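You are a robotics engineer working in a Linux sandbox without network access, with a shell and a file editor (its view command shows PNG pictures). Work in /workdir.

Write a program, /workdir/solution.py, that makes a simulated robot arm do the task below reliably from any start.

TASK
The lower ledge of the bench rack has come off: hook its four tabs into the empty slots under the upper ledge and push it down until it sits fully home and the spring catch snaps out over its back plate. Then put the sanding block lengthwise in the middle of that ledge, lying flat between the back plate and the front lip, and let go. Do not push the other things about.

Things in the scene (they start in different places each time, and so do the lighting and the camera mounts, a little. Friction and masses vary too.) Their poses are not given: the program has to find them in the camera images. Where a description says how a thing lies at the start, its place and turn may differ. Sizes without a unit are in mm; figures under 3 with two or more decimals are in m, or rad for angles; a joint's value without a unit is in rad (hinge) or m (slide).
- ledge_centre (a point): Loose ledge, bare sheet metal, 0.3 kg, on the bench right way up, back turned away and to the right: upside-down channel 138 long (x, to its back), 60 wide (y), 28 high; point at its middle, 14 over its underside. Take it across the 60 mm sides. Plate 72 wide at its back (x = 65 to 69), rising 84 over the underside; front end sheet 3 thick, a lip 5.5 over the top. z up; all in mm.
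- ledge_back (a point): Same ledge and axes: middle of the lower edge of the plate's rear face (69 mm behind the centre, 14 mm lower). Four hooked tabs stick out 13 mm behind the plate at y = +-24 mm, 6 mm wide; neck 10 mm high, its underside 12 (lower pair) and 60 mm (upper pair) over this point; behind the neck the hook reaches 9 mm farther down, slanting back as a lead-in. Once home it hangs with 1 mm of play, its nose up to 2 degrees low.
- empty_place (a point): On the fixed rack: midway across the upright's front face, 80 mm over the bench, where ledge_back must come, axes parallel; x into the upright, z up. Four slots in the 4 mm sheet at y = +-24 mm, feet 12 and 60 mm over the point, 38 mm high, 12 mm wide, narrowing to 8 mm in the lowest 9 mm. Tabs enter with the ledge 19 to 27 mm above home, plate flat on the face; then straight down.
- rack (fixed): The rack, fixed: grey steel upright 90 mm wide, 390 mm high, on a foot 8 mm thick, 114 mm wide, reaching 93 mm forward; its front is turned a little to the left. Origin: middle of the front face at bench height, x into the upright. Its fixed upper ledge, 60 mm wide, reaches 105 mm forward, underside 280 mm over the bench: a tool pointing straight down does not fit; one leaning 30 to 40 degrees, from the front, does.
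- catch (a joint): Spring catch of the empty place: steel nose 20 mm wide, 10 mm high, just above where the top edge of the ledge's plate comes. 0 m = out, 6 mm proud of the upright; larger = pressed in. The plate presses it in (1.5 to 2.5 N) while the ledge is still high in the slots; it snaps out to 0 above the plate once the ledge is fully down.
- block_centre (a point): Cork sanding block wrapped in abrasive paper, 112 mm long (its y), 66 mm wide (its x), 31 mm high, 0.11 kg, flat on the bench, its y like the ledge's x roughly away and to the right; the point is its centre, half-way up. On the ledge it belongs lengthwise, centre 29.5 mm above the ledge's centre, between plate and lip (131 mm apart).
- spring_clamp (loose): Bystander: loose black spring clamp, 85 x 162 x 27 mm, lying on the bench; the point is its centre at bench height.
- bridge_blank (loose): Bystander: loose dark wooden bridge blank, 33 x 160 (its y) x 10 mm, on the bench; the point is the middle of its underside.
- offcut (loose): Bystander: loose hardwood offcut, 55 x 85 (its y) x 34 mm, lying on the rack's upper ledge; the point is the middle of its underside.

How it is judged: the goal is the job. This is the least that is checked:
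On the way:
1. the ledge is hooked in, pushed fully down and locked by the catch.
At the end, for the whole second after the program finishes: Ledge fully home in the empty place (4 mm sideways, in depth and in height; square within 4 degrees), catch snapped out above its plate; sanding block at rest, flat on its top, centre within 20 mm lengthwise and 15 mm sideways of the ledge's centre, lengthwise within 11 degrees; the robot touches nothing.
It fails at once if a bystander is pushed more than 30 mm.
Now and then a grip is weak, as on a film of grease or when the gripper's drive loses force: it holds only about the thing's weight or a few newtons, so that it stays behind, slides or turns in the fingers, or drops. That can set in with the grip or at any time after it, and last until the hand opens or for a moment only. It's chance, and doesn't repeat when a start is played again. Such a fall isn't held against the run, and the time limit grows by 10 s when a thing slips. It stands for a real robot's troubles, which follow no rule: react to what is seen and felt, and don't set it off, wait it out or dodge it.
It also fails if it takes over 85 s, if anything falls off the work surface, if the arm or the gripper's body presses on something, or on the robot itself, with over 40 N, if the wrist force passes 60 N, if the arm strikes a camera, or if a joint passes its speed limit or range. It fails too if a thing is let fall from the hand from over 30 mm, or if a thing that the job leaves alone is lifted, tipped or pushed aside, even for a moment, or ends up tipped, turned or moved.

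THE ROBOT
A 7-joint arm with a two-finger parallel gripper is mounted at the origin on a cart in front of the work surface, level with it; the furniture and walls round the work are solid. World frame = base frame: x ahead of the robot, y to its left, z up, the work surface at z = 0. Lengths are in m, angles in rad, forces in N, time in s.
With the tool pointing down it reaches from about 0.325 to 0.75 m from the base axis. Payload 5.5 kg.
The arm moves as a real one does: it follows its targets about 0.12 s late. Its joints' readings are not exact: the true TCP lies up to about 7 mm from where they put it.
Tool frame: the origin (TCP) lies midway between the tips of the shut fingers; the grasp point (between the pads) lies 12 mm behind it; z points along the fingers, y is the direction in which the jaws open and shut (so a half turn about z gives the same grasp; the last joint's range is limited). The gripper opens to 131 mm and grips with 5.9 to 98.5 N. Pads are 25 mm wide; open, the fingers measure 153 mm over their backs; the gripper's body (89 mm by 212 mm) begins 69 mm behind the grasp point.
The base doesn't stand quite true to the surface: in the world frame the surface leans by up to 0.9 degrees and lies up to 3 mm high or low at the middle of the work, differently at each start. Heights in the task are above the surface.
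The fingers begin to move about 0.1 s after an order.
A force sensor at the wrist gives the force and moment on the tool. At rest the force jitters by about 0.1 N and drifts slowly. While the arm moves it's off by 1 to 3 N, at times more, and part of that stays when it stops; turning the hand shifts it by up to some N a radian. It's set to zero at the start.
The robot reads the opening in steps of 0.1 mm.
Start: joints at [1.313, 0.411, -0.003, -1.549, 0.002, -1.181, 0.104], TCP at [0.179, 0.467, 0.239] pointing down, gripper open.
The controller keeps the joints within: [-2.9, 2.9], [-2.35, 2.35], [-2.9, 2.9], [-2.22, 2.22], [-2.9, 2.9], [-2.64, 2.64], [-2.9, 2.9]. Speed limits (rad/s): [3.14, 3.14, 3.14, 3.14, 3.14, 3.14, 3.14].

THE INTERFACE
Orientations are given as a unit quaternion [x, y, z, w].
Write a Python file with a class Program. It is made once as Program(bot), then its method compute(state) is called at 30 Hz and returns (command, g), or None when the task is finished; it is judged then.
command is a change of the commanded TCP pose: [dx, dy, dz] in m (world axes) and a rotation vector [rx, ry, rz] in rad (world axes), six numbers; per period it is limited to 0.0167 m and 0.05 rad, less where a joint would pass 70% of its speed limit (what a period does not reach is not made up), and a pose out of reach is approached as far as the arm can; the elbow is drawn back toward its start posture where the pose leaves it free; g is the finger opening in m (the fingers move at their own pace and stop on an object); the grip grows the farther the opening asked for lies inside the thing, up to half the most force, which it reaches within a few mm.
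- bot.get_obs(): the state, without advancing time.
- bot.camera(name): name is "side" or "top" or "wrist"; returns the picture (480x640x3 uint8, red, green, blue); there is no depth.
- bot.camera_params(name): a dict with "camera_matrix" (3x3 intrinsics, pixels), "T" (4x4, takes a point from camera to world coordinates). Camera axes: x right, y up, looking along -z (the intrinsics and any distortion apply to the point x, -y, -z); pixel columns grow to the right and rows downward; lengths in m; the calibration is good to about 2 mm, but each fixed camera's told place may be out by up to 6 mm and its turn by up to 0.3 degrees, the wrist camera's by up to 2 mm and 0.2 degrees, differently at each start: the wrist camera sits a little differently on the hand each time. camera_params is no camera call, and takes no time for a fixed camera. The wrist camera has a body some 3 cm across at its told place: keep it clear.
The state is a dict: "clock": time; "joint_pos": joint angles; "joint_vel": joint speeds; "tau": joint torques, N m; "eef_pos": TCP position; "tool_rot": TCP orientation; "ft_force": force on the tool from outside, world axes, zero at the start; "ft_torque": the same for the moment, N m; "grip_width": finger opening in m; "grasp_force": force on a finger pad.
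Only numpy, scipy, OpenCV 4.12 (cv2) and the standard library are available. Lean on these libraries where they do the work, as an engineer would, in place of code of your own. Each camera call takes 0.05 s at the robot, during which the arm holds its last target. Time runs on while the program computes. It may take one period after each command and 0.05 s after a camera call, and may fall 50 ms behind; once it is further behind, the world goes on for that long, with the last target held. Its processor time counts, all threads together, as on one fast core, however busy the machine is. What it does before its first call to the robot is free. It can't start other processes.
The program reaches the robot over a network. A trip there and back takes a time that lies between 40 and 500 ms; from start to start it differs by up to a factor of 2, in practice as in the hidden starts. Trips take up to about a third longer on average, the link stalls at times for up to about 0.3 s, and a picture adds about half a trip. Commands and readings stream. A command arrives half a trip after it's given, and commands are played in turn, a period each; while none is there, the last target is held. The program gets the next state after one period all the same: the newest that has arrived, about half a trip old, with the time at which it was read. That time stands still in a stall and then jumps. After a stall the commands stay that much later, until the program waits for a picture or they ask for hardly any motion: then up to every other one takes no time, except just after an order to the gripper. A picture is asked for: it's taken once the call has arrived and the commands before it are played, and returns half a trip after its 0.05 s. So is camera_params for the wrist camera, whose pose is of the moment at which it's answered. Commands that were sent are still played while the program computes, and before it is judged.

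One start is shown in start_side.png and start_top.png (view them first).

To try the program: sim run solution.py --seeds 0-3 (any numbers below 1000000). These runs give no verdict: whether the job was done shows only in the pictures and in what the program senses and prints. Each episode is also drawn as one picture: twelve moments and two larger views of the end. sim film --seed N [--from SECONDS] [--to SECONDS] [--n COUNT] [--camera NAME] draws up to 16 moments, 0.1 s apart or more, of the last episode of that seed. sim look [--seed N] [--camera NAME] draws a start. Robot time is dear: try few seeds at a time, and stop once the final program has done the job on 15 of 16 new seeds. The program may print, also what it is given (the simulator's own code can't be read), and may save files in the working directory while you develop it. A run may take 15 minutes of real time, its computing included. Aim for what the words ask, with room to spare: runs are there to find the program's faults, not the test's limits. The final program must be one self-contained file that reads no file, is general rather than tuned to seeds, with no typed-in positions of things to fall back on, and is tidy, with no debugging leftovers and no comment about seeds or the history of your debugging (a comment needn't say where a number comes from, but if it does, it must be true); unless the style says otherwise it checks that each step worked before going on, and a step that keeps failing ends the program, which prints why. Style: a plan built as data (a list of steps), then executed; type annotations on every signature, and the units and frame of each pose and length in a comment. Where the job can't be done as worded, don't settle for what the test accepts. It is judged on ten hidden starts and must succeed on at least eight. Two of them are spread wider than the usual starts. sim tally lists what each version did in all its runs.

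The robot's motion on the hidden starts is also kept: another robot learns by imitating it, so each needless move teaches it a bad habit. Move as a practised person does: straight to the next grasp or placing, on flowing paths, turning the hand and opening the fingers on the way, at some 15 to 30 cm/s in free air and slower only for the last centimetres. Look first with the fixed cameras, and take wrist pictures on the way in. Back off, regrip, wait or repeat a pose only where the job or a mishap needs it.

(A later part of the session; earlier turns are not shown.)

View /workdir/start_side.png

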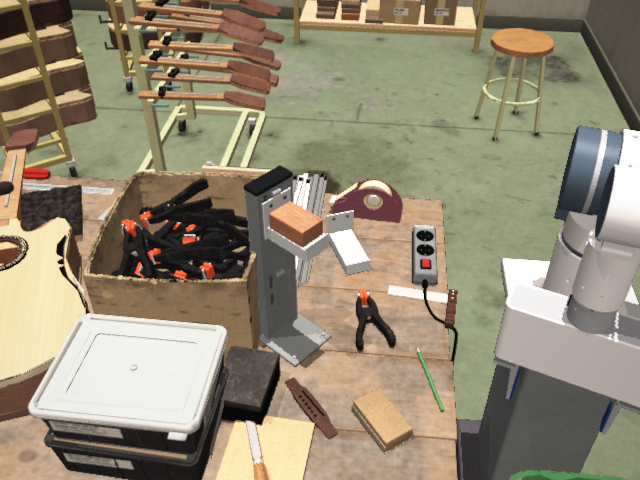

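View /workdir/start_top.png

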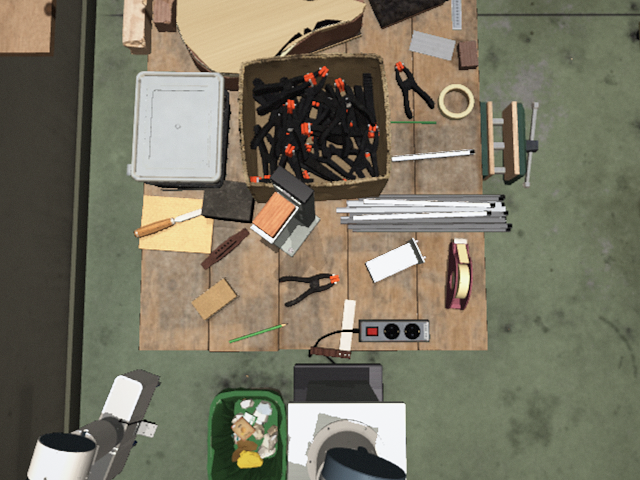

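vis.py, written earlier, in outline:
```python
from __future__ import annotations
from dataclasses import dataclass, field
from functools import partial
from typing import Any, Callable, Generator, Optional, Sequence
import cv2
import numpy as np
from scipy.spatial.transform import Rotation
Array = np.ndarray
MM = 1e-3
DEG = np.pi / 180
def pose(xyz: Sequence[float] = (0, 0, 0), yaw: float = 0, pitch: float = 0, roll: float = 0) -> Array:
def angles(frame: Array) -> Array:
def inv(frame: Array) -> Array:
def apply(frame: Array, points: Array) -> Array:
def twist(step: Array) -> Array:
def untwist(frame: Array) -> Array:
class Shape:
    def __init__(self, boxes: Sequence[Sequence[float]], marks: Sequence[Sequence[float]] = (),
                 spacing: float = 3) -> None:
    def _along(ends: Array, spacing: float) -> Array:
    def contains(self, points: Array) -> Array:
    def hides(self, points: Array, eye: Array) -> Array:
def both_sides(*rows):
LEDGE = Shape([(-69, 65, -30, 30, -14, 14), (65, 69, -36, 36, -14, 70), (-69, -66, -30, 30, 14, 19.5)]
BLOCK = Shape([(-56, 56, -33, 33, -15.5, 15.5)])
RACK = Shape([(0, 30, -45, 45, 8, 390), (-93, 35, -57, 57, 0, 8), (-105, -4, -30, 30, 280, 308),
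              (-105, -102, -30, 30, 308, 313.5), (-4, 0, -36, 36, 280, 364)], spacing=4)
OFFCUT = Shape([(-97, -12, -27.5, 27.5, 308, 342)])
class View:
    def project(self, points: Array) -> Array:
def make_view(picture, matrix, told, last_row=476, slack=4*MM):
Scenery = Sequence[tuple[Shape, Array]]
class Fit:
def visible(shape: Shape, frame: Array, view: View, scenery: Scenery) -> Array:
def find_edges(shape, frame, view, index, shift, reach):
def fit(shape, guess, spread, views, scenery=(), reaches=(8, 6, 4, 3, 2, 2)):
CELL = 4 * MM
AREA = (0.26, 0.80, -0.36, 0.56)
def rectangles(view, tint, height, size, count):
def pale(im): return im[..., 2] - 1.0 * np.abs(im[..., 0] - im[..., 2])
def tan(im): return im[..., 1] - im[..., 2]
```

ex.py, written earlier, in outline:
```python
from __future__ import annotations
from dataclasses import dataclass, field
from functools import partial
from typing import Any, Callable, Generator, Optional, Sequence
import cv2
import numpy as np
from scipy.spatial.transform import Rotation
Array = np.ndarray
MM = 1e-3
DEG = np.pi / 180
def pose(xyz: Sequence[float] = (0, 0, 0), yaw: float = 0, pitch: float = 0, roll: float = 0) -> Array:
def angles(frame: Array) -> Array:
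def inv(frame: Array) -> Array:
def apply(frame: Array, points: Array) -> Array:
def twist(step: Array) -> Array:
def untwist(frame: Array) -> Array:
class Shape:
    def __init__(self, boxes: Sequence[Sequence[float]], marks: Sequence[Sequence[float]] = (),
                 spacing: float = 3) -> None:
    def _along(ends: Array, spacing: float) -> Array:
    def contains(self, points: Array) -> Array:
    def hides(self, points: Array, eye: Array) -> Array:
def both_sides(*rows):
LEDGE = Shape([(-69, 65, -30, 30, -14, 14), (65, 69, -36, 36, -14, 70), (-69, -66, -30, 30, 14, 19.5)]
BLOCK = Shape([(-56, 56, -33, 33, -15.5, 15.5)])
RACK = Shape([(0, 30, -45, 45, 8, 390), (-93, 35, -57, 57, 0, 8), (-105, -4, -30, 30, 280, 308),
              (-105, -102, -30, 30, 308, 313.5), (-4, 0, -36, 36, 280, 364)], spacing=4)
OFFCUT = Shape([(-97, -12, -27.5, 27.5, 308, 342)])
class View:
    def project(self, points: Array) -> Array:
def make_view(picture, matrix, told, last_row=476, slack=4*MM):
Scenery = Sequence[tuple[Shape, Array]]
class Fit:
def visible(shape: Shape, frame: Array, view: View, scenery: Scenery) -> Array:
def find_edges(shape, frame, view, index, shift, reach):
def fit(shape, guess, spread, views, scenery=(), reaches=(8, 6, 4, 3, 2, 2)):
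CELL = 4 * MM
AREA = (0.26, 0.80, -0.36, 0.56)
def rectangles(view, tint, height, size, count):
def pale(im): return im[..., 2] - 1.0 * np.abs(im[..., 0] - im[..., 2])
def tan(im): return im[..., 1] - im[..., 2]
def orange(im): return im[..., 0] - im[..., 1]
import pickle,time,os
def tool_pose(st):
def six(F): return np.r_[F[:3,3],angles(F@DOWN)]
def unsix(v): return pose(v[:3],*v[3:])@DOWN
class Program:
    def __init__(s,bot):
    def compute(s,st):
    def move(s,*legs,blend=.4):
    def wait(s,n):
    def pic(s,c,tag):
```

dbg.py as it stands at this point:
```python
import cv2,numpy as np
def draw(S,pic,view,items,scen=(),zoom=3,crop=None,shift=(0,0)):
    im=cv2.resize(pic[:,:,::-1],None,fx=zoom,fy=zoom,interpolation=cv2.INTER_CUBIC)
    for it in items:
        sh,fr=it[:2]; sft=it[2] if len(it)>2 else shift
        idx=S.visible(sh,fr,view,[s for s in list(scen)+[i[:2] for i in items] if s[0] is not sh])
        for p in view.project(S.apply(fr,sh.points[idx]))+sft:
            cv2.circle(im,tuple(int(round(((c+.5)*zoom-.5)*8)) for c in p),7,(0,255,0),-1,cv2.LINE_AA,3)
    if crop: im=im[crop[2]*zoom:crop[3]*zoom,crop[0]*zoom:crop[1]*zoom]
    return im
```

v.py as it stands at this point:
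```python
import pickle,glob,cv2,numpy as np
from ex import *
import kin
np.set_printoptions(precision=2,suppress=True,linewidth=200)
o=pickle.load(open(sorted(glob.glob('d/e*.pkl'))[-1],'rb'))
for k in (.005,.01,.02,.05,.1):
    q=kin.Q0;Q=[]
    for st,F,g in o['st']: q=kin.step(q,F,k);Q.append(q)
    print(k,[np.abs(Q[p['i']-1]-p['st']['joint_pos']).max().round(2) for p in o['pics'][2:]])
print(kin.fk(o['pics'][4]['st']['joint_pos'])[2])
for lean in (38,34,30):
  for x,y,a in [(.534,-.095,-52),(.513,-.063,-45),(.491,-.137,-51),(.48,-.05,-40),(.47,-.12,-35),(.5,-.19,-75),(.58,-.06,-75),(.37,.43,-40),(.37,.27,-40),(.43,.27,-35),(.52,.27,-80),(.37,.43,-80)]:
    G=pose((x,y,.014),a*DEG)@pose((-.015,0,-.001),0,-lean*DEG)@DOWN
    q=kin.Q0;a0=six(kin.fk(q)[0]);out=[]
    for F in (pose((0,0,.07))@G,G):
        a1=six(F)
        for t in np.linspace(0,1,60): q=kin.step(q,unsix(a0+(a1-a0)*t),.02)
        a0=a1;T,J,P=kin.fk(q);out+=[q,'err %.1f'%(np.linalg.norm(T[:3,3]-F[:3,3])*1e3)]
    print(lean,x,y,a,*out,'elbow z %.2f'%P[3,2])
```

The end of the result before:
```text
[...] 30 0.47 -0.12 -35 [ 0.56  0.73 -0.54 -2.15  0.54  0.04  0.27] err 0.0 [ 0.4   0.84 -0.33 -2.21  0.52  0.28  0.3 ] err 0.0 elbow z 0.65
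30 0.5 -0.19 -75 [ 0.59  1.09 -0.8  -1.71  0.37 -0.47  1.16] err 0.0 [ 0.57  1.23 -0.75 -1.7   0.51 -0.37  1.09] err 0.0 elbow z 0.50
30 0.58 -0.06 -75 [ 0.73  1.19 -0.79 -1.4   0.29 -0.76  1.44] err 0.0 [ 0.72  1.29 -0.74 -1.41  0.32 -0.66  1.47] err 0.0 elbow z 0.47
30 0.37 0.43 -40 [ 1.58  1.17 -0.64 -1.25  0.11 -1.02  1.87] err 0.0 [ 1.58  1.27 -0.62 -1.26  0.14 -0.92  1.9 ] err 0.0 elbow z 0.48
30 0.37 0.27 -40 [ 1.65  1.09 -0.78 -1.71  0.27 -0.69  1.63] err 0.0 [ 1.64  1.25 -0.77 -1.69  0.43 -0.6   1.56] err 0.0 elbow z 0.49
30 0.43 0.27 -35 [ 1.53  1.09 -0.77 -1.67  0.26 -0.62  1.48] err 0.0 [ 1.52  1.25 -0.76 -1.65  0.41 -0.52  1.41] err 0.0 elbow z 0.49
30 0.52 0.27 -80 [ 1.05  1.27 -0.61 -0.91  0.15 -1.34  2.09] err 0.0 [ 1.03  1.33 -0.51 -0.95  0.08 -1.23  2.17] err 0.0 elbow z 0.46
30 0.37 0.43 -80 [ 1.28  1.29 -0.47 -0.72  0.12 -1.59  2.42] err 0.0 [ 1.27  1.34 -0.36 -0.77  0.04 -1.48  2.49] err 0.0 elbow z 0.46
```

```bash
cd /workdir; cat > v.py <<'E'
import pickle,glob,cv2,numpy as np
import vis as S
from vis import *
from ex import tool_pose,DOWN
from dbg import draw
np.set_printoptions(precision=2,suppress=True,linewidth=200)
o=pickle.load(open(sorted(glob.glob('d/e*.pkl'))[-1],'rb'))
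W={p['tag']:p for p in o['pics'] if p['cam']=='wrist'}
marks=[]
for y in (-24,24):
  for z in (92,140):
    marks+=[(0,y-6,z+38,0,y+6,z+38),(0,y-6,z+12,0,y-6,z+38),(0,y+6,z+12,0,y+6,z+38),(0,y-4,z,0,y-4,z+8),(0,y+4,z,0,y+4,z+8),(4,y-4,z,4,y+4,z)][:5]
RK=Shape(RACK.boxes.reshape(-1,6)*1000,marks,3)
G=pose((-.015,0,-.001),0,-38*DEG)@DOWN
def pr(F): return np.r_[F[:3,3]*1000,angles(F)/DEG]
def bp(v,F,uv,ax,val):
    C=inv(F)@v.frame;d=C[:3,:3]@np.r_[(np.array(uv)-v.matrix[:2,2])/v.matrix[0,0],1];return (C[:3,3]+d*(val-C[ax,3])/d[ax])*1000
ims=[]
print(pr(o['r']))
for t in ['at','grip','s60','s40','s25','touch']:
    p=W[t];v=make_view(p['im'],p['p']['camera_matrix'],p['p']['T'],318,.01);E=tool_pose(p['st'])
    f=fit(LEDGE,E@inv(G),np.array([.005,.003,.005,.02,.05,.02]),[v],reaches=(12,8,6,4,3,2,2,2))
    print(t,'%.2f'%f.support,pr(G@inv(E)@f.frame),pr(f.frame))
    it=[(LEDGE,f.frame)]
    if t[0] in 'st':
        r=fit(RK,o['r'],np.array([.008,.008,.006,.01,.01,.02]),[v],it,reaches=(20,14,10,6,4,3,2,2,2))
        print('    rack %.2f'%r.support,pr(r.frame),'ledge back in rack',pr(inv(r.frame)@f.frame@pose((.069,0,-.014))));it.append((RK,r.frame))
    if t=='s60':
        for uv in [(262,526),(617,526),(222,526),(301,526),(262,491),(262,562)]: print(bp(v,f.frame,(230+(uv[0]+.5)/5-.5,(uv[1]+.5)/5-.5),0,.065))
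        for uv in [(470,66),(640,66),(308,66),(402,66),(318,265),(338,292),(338,324),(338,346),(395,346)]: print(bp(v,r.frame,(230+(uv[0]+.5)/5-.5,(uv[1]+.5)/5-.5),0,0))
    if t in('grip','s60','touch'):ims.append(draw(S,p['im'],v,it,zoom=3,crop=(220,450,0,340)))
cv2.imwrite('a.png',np.hstack(ims))
p=W['block'];v=make_view(p['im'],p['p']['camera_matrix'],p['p']['T'],334,.01)
print(pr(o['b']),pr(o['l']),pr(o['l2']))
for uv,z in [((467,830),.0155),((832,828),.0155),((441,1490),.0155),((868,1488),.0155),((430,1515),0),((880,1510),0),((452,860),0)]: print(bp(v,o['b'],(200+(uv[0]+.5)/5-.5,20+(uv[1]+.5)/5-.5),2,z))
E
python3 v.py
```

View /workdir/a.png

```text
[655.93 162.47   2.21 -23.89   0.72  -0.27]
at 0.78 [ 0.52 -3.5  -2.45 -0.04  0.65 -0.34] [ 533.22 -107.58   12.84  -52.75    0.38   -1.24]
grip 0.79 [ 0.65  0.4  -1.62  0.08  0.75 -0.09] [ 535.79 -105.48   13.32  -52.68    0.52   -1.07]
s60 0.77 [-0.51  0.48 -4.17  0.03  3.63 -0.01] [541.95 218.93 119.52 -23.9    3.93  -0.25]
    rack 0.28 [653.06 160.97  13.54 -22.33   0.95  -1.11] ledge back in rack [-58.38   7.81  86.5   -1.51   3.01   0.88]
[65.   18.21 57.42]
[ 65.   -18.38  57.41]
[65.   22.33 57.43]
[65.   14.19 57.42]
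[65.   17.79 61.86]
[65.   18.66 52.65]
[  0.     1.55 167.23]
[  0.   -17.52 166.59]
[  0.    19.64 167.83]
[  0.     9.16 167.48]
[  0.    20.6  142.95]
[  0.    18.4  139.04]
[  0.    18.74 134.35]
[  0.    18.98 131.03]
[  0.    11.55 130.74]
s40 0.78 [-0.65  0.58 -3.96  0.05  3.73  0.06] [559.52 210.28 119.16 -23.89   4.05  -0.26]
    rack 0.32 [661.84 158.79  -3.71 -23.96   0.79  -1.35] ledge back in rack [-48.01   3.09 103.48   0.15   3.26   1.09]
s25 0.78 [-0.61  0.42 -4.1   0.06  3.7   0.03] [573.45 203.56 119.01 -23.9    4.    -0.3 ]
    rack 0.38 [670.44 155.98 -11.43 -23.96   0.87  -1.1 ] ledge back in rack [-41.78   1.96 111.1    0.11   3.14   0.8 ]
touch 0.75 [-0.51  0.21 -3.77  0.05  2.68 -0.02] [592.89 206.13 117.49 -24.     3.16  -0.29]
    rack 0.64 [655.4  150.86  -2.53 -24.02   0.84  -0.73] ledge back in rack [-12.97  23.7  102.37   0.05   2.32   0.44]
[445.64 306.6   16.39 -59.91  -0.08   0.25] [533.5  -94.87  15.16 -52.5   -0.12  -0.17] [ 533.43 -108.03   12.86  -52.65    0.15   -0.93]
[68.01 24.68 15.5 ]
[ 68.36 -35.85  15.5 ]
[-41.    25.08  15.5 ]
[-40.75 -35.05  15.5 ]
[-41.56  27.97   0.  ]
[-40.85 -38.98   0.  ]
[71.76 28.47  0.  ]
```

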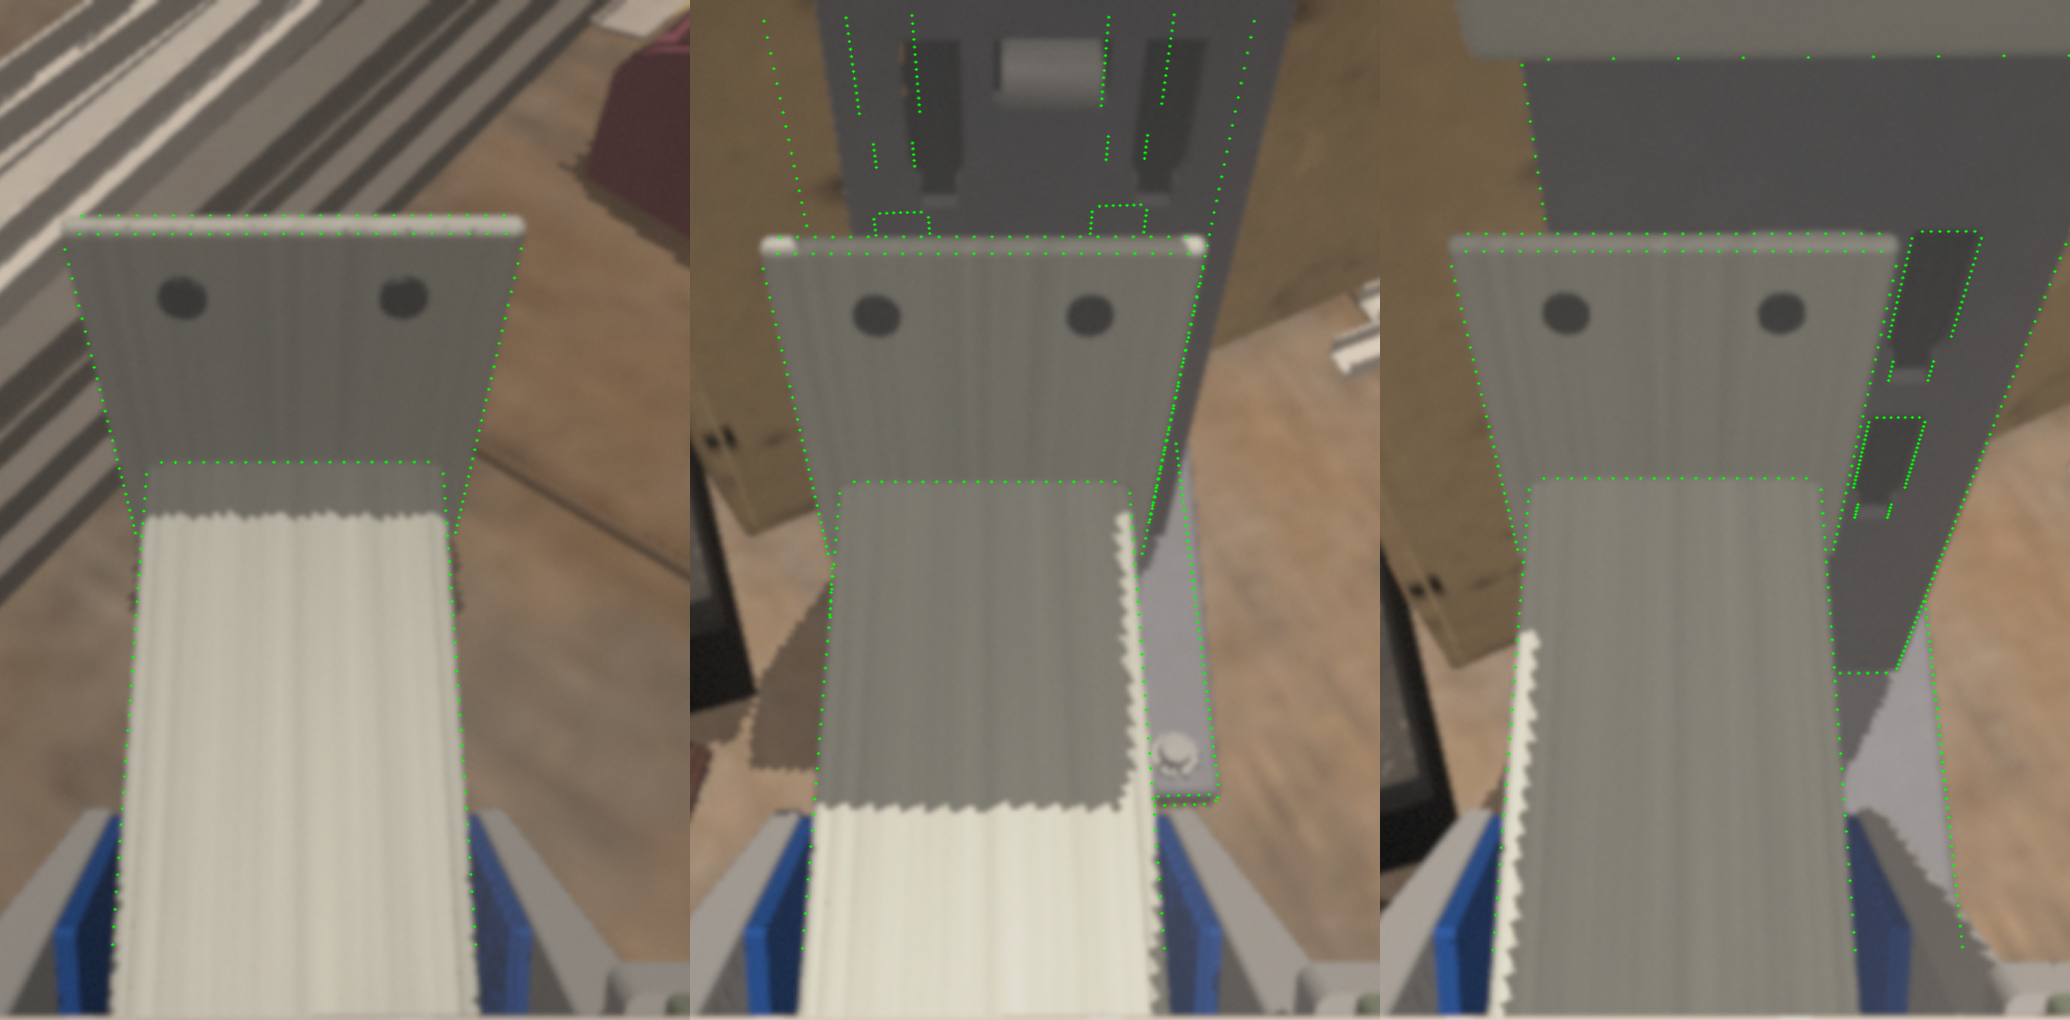

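```bash
cd /workdir; cat > part1.py <<'E'
"""Hook the loose ledge into the rack, push it home, and lay the sanding block on it.

The fixed cameras find rack, ledge and block; the wrist camera refines each of them on the way in,
by fitting box models to the edges in the picture. Contacts are made under watch of the wrist force.

Units are m, rad, N and s unless a comment says otherwise. A pose is a 4x4 matrix that takes points
from a thing's own frame to the world (= robot base) frame, unless a comment names another frame.
  rack frame:  origin mid front face at bench height, x into the upright, z up
  ledge frame: origin at the ledge's centre, x toward its back plate, z up
  block frame: origin at the block's centre, x along its length, z up
  tool frame:  origin at the TCP, z along the fingers, x toward the wrist camera
"""
from __future__ import annotations

from collections import Counter, deque
from dataclasses import dataclass
from functools import partial
from typing import Any, Callable, Iterator, Optional, Sequence

import cv2
import numpy as np
from scipy.ndimage import maximum_filter1d, uniform_filter1d
from scipy.spatial.transform import Rotation

cv2.setNumThreads(1)

Array = np.ndarray
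MM = 1e-3
DEG = np.pi / 180


# ------------------------------------------------------------------------------------------ poses

def pose(xyz: Sequence[float] = (0, 0, 0), yaw: float = 0, pitch: float = 0, roll: float = 0) -> Array:
    """Pose from a position (m) and z-y-x Euler angles (rad), in the parent frame."""
    frame = np.eye(4)
    frame[:3, :3] = Rotation.from_euler("ZYX", [yaw, pitch, roll]).as_matrix()
    frame[:3, 3] = xyz
    return frame


def shift(x: float = 0, y: float = 0, z: float = 0) -> Array:
    """Pure translation (m, in the parent frame)."""
    frame = np.eye(4)
    frame[:3, 3] = x, y, z
    return frame


def angles(frame: Array) -> Array:
    """Yaw, pitch and roll of a pose (rad)."""
    return Rotation.from_matrix(frame[:3, :3]).as_euler("ZYX")


def inv(frame: Array) -> Array:
    return np.linalg.inv(frame)


def apply(frame: Array, points: Array) -> Array:
    """Points (m) taken from a pose's own frame to its parent frame."""
    return points @ frame[:3, :3].T + frame[:3, 3]


def from_step(step: Array) -> Array:
    """Pose from a translation (m) and a rotation vector (rad)."""
    frame = shift(*step[:3])
    frame[:3, :3] = cv2.Rodrigues(step[3:])[0]
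    return frame


def to_step(frame: Array) -> Array:
    """Translation (m) and rotation vector (rad) of a pose."""
    return np.r_[frame[:3, 3], Rotation.from_matrix(frame[:3, :3]).as_rotvec()]


# ----------------------------------------------------------------------------------------- shapes

class Shape:
    """A thing as a union of boxes, with sample points (m, own frame) along its edges.

    boxes: rows x0, x1, y0, y1, z0, z1. marks: lines x0, y0, z0, x1, y1, z1 on faces that look
    toward -x. Both are in mm in the thing's own frame, as is the samples' spacing.
    """

    def __init__(self, boxes: Sequence[Sequence[float]], marks: Sequence[Sequence[float]] = (),
                 spacing: float = 3) -> None:
        self.boxes = np.reshape(boxes, (-1, 3, 2)) * MM
        skin = 0.2 * MM  # m, how far beside an edge the solid is probed
        lines = []  # per edge: points, direction, and the way out of the solid at each point
        for box in self.boxes:
            for axis, a, b in np.ndindex(3, 2, 2):
                j, k = (axis + 1) % 3, (axis + 2) % 3
                ends, quadrants = np.zeros((2, 3)), np.zeros((4, 3))
                ends[:, axis], ends[:, j], ends[:, k] = box[axis], box[j, a], box[k, b]
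                quadrants[:, [j, k]] = np.array([[1, 1], [1, -1], [-1, 1], [-1, -1]]) * skin
                points = self._sample(ends, spacing * MM)
                solid = np.array([self.contains(points + q) for q in quadrants]).T
                crease = solid.sum(1) % 2 == 1
                lines.append((points[crease], np.eye(3)[axis], -(solid[crease] @ quadrants)))
        for ends in np.reshape(marks, (-1, 2, 3)) * MM:
            points = self._sample(ends, spacing * MM / 2)
            direction = (ends[1] - ends[0]) / np.linalg.norm(ends[1] - ends[0])
            lines.append((points, direction, np.tile([-skin, 0, 0], (len(points), 1))))
        self.points = np.vstack([p for p, _, _ in lines])
        self.along = np.vstack([np.tile(d, (len(p), 1)) for p, d, _ in lines])
        self.outside = self.points + np.vstack([out for _, _, out in lines])
        self.edge = np.concatenate([np.full(len(p), i) for i, (p, _, _) in enumerate(lines)])

    @staticmethod
    def _sample(ends: Array, spacing: float) -> Array:
        count = int(np.linalg.norm(ends[1] - ends[0]) / spacing)
        return np.linspace(*ends, count + 2)[1:-1] if count > 1 else np.zeros((0, 3))

    def contains(self, points: Array) -> Array:
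        """Which points (m, own frame) lie inside."""
        return ((points[:, None] > self.boxes[..., 0]) & (points[:, None] < self.boxes[..., 1])).all(2).any(1)

    def hides(self, points: Array, eye: Array) -> Array:
        """Which points cannot be seen from the eye (both in m, own frame)."""
        scale = 1 / (eye - points + 1e-12).T[:, None]
        a, b = ((self.boxes[..., side].T[..., None] - points.T[:, None]) * scale for side in (0, 1))
        enter, leave = np.minimum(a, b).max(0), np.maximum(a, b).min(0)
        return (np.maximum(enter, 0) < np.minimum(leave, 1)).any(0)


def slot_marks(y: float, foot: float) -> list[tuple[float, ...]]:
    """Outline of the slot centred at y whose foot is at the given height (mm, rack frame)."""
    sides = [(0, y + side * half, foot + low, 0, y + side * half, foot + high)
             for side in (-1, 1) for half, low, high in ((6, 12, 38), (4, 1, 8))]
    return sides + [(0, y - 6, foot + 38, 0, y + 6, foot + 38)]


def hand_shape(opening: float) -> Shape:
    """Fingers, gripper body and wrist (tool frame) for a finger opening in m."""
    half = opening / MM / 2
    boxes = [(-14, 14, half, half + 16, -81, 1), (-14, 14, -half - 16, -half, -81, 1),
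             (-45, 45, -106, 106, -175, -78), (-55, 55, -55, 55, -440, -175)]
    return Shape(boxes, spacing=1000)


# Boxes and marks in mm, each in the thing's own frame.
LEDGE = Shape([(-69, 65, -30, 30, -14, 14), (65, 69, -36, 36, -14, 70), (-69, -66, -30, 30, 14, 19.5)]
              + [(69, 82, y - 3, y + 3, z, z + 10) for y in (-24, 24) for z in (-2, 46)])
BLOCK = Shape([(-56, 56, -33, 33, -15.5, 0), (-54.5, 54.5, -30.3, 30.3, 0, 15.5)])
RACK = Shape([(0, 30, -45, 45, 8, 390), (-93, 35, -57, 57, 0, 8), (-105, -4, -30, 30, 280, 308),
              (-105, -102, -30, 30, 308, 313.5), (-4, 0, -36, 36, 280, 364)],
             [mark for y in (-24, 24) for foot in (92, 140) for mark in slot_marks(y, foot)], spacing=4)
OFFCUT = Shape([(-97, -12, -27.5, 27.5, 308, 342)])  # rack frame, lying mid upper ledge

Scenery = Sequence[tuple[Shape, Array]]  # things that may be in the way, with their poses


# ----------------------------------------------------------------------------------------- vision

@dataclass
class View:
    """One picture with its camera."""
    image: Array  # log of red, green and blue, so that contrast does not depend on the lighting
    matrix: Array  # intrinsics, px
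    frame: Array  # camera pose, x right, y down, z ahead
    last_row: int  # px, the picture is of use above this row
    slack: float  # px, how far this picture may be displaced against the others

    @classmethod
    def of(cls, picture: Array, matrix: Array, told: Array, last_row: int, slack: float) -> View:
        """told: camera pose with the robot interface's camera axes."""
        image = cv2.GaussianBlur(cv2.log(picture.astype(np.float32) + 25), (0, 0), 0.6)
        return cls(image, matrix, told @ np.diag([1.0, -1, -1, 1]), last_row, slack)

    def project(self, points: Array) -> Array:
        """Pixels of points (m, world)."""
        local = apply(inv(self.frame), points)
        return local[:, :2] / np.maximum(local[:, 2:], 0.01) * self.matrix[0, 0] + self.matrix[:2, 2]

    def colours(self, pixels: Array) -> Array:
        """The image sampled on a 2-D grid of pixels."""
        return cv2.remap(self.image, pixels.astype(np.float32), None, cv2.INTER_LINEAR,
                         borderMode=cv2.BORDER_REPLICATE)


@dataclass
class Fit:
    frame: Array  # pose of the thing
    support: float  # share of its visible edges that the pictures confirm


def visible(shape: Shape, frame: Array, view: View, scenery: Scenery) -> Array:
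    """Indices of the shape's edge points that the view shows when it lies at the pose."""
    pixels = view.project(apply(frame, shape.points))
    index = np.flatnonzero(((pixels > 4) & (pixels < [635, view.last_row])).all(1))
    for other, place in [(shape, frame), *scenery]:
        back = inv(place)
        index = index[~other.hides(apply(back @ frame, shape.outside[index]), apply(back, view.frame[:3, 3]))]
    return index


def scan_edges(shape: Shape, frame: Array, view: View, index: Array, displaced: Array,
               offsets: Array) -> tuple[Array, Array, Array]:
    """Scan the picture across the shape's edges, at evenly spaced offsets (px).

    Returns per edge point the contrast at each offset, how the point moves across its edge with
    a small step of the pose (px per m and rad, own frame), and the edge's normal in the picture.
    """
    to_camera = inv(view.frame) @ frame
    points = apply(to_camera, shape.points[index])
    along = shape.along[index] @ to_camera[:3, :3].T
    flat = points[:, :2] / points[:, 2:]
    tangent = along[:, :2] - flat * along[:, 2:]
    normal = tangent[:, ::-1] * [-1, 1] / (np.linalg.norm(tangent, axis=1, keepdims=True) + 1e-9)
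    pixels = flat * view.matrix[0, 0] + view.matrix[:2, 2] + displaced
    grid = pixels[:, None] + normal[:, None] * offsets[:, None]
    slope = view.colours(grid + normal[:, None] / 2) - view.colours(grid - normal[:, None] / 2)
    total, count, edge = slope.copy(), np.ones(len(index), np.float32), shape.edge[index]
    for k in (1, 2):  # averaging along each edge leaves noise and crossing edges out
        same = edge[k:] == edge[:-k]
        total[k:] += slope[:-k] * same[:, None, None]
        total[:-k] += slope[k:] * same[:, None, None]
        count[k:] += same
        count[:-k] += same
    red, green, blue = np.moveaxis(total, 2, 0) / count[:, None]
    contrast = np.sqrt(((red + green + blue) / 3) ** 2 + 0.45 * ((red - green) ** 2 + (green - blue) ** 2
                                                                  + (blue - red) ** 2))
    by_move = (np.c_[normal, -(normal * flat).sum(1)] * view.matrix[0, 0] / points[:, 2:]) @ to_camera[:3, :3]
    return contrast, np.c_[by_move, np.cross(shape.points[index], by_move)], normal


def peaks(contrast: Array) -> Array:
    """A merit of 0 to 1 where the contrast peaks across an edge, else 0."""
    merit = (contrast >= maximum_filter1d(contrast, 3, axis=1)) * contrast / (contrast + 0.05)
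    merit[:, [0, -1]] = 0
    return merit


def search(shape: Shape, guess: Array, spread: Array, view: View, scenery: Scenery) -> list[Array]:
    """A few poses round the guess whose edges match the view best (cross-entropy search)."""
    index = visible(shape, guess, view, scenery)
    if len(index) < 12:
        return []
    reach = 48  # px
    contrast, jacobian, _ = scan_edges(shape, guess, view, index, np.zeros(2), np.arange(-reach, reach + 1.0))
    merit, jacobian = peaks(contrast)[::2] ** 2, jacobian[::2]
    rows, rng = np.arange(len(merit))[:, None], np.random.default_rng(0)
    steps = rng.normal(size=(2000, 6)) * spread
    for blur, keep, jitter in ((5, 60, 0.25), (3, 20, 0.1), (2, 3, 0.0)):
        soft = uniform_filter1d(maximum_filter1d(merit, blur, axis=1), blur, axis=1)
        columns = np.clip(jacobian @ steps.T + reach + 0.5, 0, 2 * reach).astype(int)
        score = soft[rows, columns].mean(0) - 0.002 * ((steps / spread) ** 2).sum(1)
        best = steps[np.argsort(-score)[:keep]]
        steps = np.vstack([best, best[rng.integers(keep, size=900)] + rng.normal(size=(900, 6)) * spread * jitter])
    return [guess @ from_step(step) for step in best]


def refine(shape: Shape, guess: Array, spread: Array, views: Sequence[View], scenery: Scenery,
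           start: Optional[Array] = None) -> Fit:
    """Fit the shape's edges to the views by robust Gauss-Newton steps.

    spread: how uncertain the guess is (m and rad, along and about the thing's own axes).
    """
    frame, displaced = guess if start is None else start, np.zeros((len(views), 2))
    prior = np.r_[spread, np.repeat([view.slack for view in views], 2)] ** -2
    for turn, reach in enumerate((7, 5, 4, 3, 2, 2)):  # px
        if turn % 3 == 0:
            seen = [visible(shape, frame, view, scenery) for view in views]
            if sum(map(len, seen)) < 24:
                return Fit(guess, 0.0)
        offsets, parts = np.arange(-reach, reach + 0.1, 0.5), []
        for i, (view, index) in enumerate(zip(views, seen)):
            if len(index) == 0:
                continue
            contrast, by_pose, normal = scan_edges(shape, frame, view, index, displaced[i], offsets)
            merit = peaks(contrast) * np.exp(-(offsets / reach) ** 2)
            rows, best = np.arange(len(index)), merit.argmax(1)
            left, peak, right = (contrast[rows, best + k] for k in (-1, 0, 1))
            between = np.clip((left - right) / (left - 2 * peak + right - 1e-6), -1, 1) / 4
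            weight = (merit[rows, best] > 0) * peak ** 2 / (peak ** 2 + 0.03 ** 2)
            parts.append(np.c_[offsets[best] + between, weight, by_pose, np.kron(np.eye(len(views))[i], normal)])
        table = np.vstack(parts)
        miss, weight, jacobian = table[:, 0], table[:, 1], table[:, 2:]
        so_far, step = np.r_[to_step(inv(guess) @ frame), displaced.ravel()], np.zeros(len(prior))
        for scale in reach * np.array([1, 0.5, 0.3, 0.25]):
            trust = 0.5 * weight / (1 + ((miss - jacobian @ step) / scale) ** 2) ** 2
            step = np.linalg.solve((jacobian.T * trust) @ jacobian + np.diag(prior),
                                   jacobian.T @ (trust * miss) - prior * so_far)
        frame, displaced = frame @ from_step(step[:6]), displaced + step[6:].reshape(-1, 2)
    return Fit(frame, float(np.mean(weight * np.exp(-(miss - jacobian @ step) ** 2))))


def best_of(fits: Sequence[Fit]) -> Fit:
    return max(fits, key=lambda fit: fit.support)


def locate(shape: Shape, guess: Array, spread: Array, view: View, scenery: Scenery) -> Fit:
    """Find a thing in one close view, given roughly where it is."""
    starts = [guess, *search(shape, guess, spread, view, scenery)]
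    return best_of([refine(shape, guess, spread, [view], scenery, start) for start in starts])


def pale(image: Array) -> Array:
    """How much a colour is like bare sheet metal."""
    return image[..., 2] - np.abs(image[..., 0] - image[..., 2])


def tan(image: Array) -> Array:
    """How much a colour is like cork."""
    return image[..., 1] - image[..., 2]


def orange(image: Array) -> Array:
    """How much a colour is like the hardwood offcut."""
    return image[..., 0] - image[..., 1]


def rectangles(view: View, tint: Callable[[Array], Array], height: float, size: Sequence[float],
               count: int) -> list[Array]:
    """Poses of the level rectangles (size in m, at a world height in m) that stand out most in a tint."""
    cell = 4 * MM  # m, of the plan view
    xs, ys = np.arange(0.26, 0.80, cell), np.arange(-0.40, 0.60, cell)  # m, world: the arm's work area
    ground = np.stack(np.broadcast_arrays(xs[None], ys[:, None], height), -1)
    plan = tint(view.colours(view.project(ground.reshape(-1, 3)).reshape(len(ys), len(xs), 2)))
    length, width = (int(extent / cell / 2) * 2 + 1 for extent in size)
    side, yaws, scores = int(np.hypot(*plan.shape)), np.arange(-138, 42, 6.0), []
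    for yaw in yaws:
        warp = cv2.getRotationMatrix2D((len(xs) / 2, len(ys) / 2), yaw, 1)
        warp[:, 2] += (side - len(xs)) / 2, (side - len(ys)) / 2
        turned, rims = cv2.warpAffine(plan, warp, (side, side), borderMode=cv2.BORDER_REPLICATE), []
        for axis, window, half in ((0, (length - 2, 3), width // 2), (1, (3, width - 2), length // 2)):
            strip = cv2.blur(turned, window)
            rims += [np.roll(strip, s * (half - 2), axis) - np.roll(strip, s * (half + 3), axis) for s in (1, -1)]
        scores.append(cv2.warpAffine(np.min(rims, 0) + np.mean(rims, 0), warp, plan.shape[::-1],
                                     flags=cv2.INTER_LINEAR | cv2.WARP_INVERSE_MAP))
    best, found = np.max(scores, 0), []
    for _ in range(count):
        row, column = np.unravel_index(best.argmax(), best.shape)
        found.append(pose((xs[column], ys[row], height), yaws[np.argmax([s[row, column] for s in scores])] * DEG))
        cv2.circle(best, (int(column), int(row)), 8, -1.0, -1)
    return found


E
cat > v.py <<'E'
import pickle,glob,cv2,time,numpy as np
import part1 as S
from part1 import *
from ex import tool_pose,DOWN
from dbg import draw
np.set_printoptions(precision=2,suppress=True,linewidth=200)
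o=pickle.load(open(sorted(glob.glob('d/e*.pkl'))[-1],'rb'))
W={p['tag']:p for p in o['pics'] if p['cam']=='wrist'}
G=pose((-.015,0,-.001),0,-38*DEG)@DOWN
def pr(F): return np.r_[F[:3,3]*1000,angles(F)/DEG]
ims=[]
rng=np.random.default_rng(1)
for t in ['s60','s40','s25','touch']:
    p=W[t];v=View.of(p['im'],p['p']['camera_matrix'],p['p']['T'],334,.01);E=tool_pose(p['st']);H=[(hand_shape(.06),E)]
    t0=time.process_time()
    f=locate(LEDGE,E@inv(G),np.array([.004,.001,.004,.01,.05,.01]),v,H)
    print(t,'%.2f'%f.support,pr(G@inv(E)@f.frame),pr(f.frame),time.process_time()-t0)
    it=[(LEDGE,f.frame)]
    for k in range(4):
        t0=time.process_time()
        r=locate(RACK,shift(*rng.normal(size=3)*.003)@o['r'],np.array([.007,.007,.005,.008,.008,.015]),v,it+H)
        print('    rack %.2f'%r.support,pr(r.frame),'ledge back in rack',pr(inv(r.frame)@f.frame@pose((.069,0,-.014))),time.process_time()-t0)
    ims.append(draw(S,p['im'],v,it+[(RACK,r.frame)],H,zoom=3,crop=(220,450,0,340)))
p=W['block'];v=View.of(p['im'],p['p']['camera_matrix'],p['p']['T'],334,.01)
f=locate(BLOCK,o['b'],np.array([.008,.008,.005,.01,.01,.03]),v,[]);print(f.support,pr(f.frame))
cv2.imwrite('a.png',np.hstack([ims[0],ims[2],draw(S,p['im'],v,[(BLOCK,f.frame)],zoom=6,crop=(270,390,170,340))]))
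E
OMP_NUM_THREADS=1 python3 v.py
```

View /workdir/a.png

```text
s60 0.76 [-0.47  0.48 -4.24  0.02  3.56 -0.02] [541.98 218.92 119.45 -23.9    3.86  -0.25] 0.025742030000000027
    rack 0.70 [656.33 152.14  -0.32 -24.31   0.94  -0.51] ledge back in rack [-65.45  13.32 100.23   0.43   2.92   0.24] 0.025326821
    rack 0.73 [656.15 152.    -1.71 -24.15   0.88  -0.59] ledge back in rack [-65.21  13.54 101.71   0.27   2.98   0.33] 0.025602311000000044
    rack 0.73 [656.17 151.98  -1.7  -24.15   0.86  -0.59] ledge back in rack [-65.22  13.53 101.72   0.28   3.     0.34] 0.025816300000000014
    rack 0.70 [656.35 152.14  -0.21 -24.32   0.94  -0.51] ledge back in rack [-65.46  13.3  100.12   0.44   2.92   0.25] 0.025674931000000012
s40 0.76 [-0.58  0.54 -4.05  0.09  3.63  0.06] [559.56 210.21 119.07 -23.85   3.95  -0.26] 0.023676941000000007
    rack 0.76 [655.71 151.44  -1.89 -24.11   0.9   -0.61] ledge back in rack [-45.5   13.53 101.69   0.29   3.05   0.35] 0.025252239999999926
    rack 0.76 [655.81 151.38  -1.91 -24.12   0.87  -0.62] ledge back in rack [-45.56  13.53 101.73   0.31   3.08   0.35] 0.02554316000000001
    rack 0.76 [655.7  151.44  -1.9  -24.1    0.89  -0.61] ledge back in rack [-45.46  13.53 101.71   0.29   3.07   0.35] 0.026217939999999995
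    rack 0.76 [655.61 151.54  -1.77 -24.09   0.89  -0.6 ] ledge back in rack [-45.33  13.51 101.57   0.27   3.07   0.34] 0.025458679999999956
s25 0.76 [-0.52  0.38 -4.21  0.09  3.61  0.02] [573.51 203.48 118.9  -23.88   3.92  -0.3 ] 0.023198890999999944
    rack 0.78 [655.3  151.09  -1.99 -23.94   0.95  -0.71] ledge back in rack [-29.81  13.44 101.9    0.11   2.97   0.4 ] 0.023228100999999945
    rack 0.78 [655.33 151.08  -1.98 -23.94   0.93  -0.71] ledge back in rack [-29.82  13.43 101.9    0.11   2.98   0.41] 0.022709250999999986
    rack 0.78 [655.57 150.91  -2.06 -23.99   0.86  -0.72] ledge back in rack [-30.    13.44 102.01   0.16   3.05   0.42] 0.02483509000000006
    rack 0.78 [655.45 151.    -1.98 -23.99   0.89  -0.72] ledge back in rack [-29.9   13.43 101.93   0.15   3.02   0.41] 0.02573000000000003
touch 0.75 [-0.45  0.18 -3.85  0.08  2.63 -0.01] [592.93 206.07 117.41 -23.97   3.1   -0.28] 0.02320970099999997
    rack 0.65 [655.47 150.81  -2.27 -23.97   0.78  -0.73] ledge back in rack [-12.84  23.72 102.11   0.02   2.32   0.45] 0.026047839999999933
    rack 0.65 [655.42 150.82  -2.4  -23.94   0.81  -0.73] ledge back in rack [-12.84  23.74 102.23  -0.01   2.29   0.45] 0.025162090999999998
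    rack 0.65 [655.41 150.84  -2.34 -23.94   0.8   -0.73] ledge back in rack [-12.8   23.73 102.18  -0.01   2.3    0.45] 0.02440689000000007
    rack 0.65 [655.45 150.84  -2.27 -23.96   0.78  -0.73] ledge back in rack [-12.82  23.71 102.11   0.02   2.32   0.45] 0.024774461000000025
0.5367060513352473 [447.93 292.6   16.41 -60.06   0.11   0.28]
```

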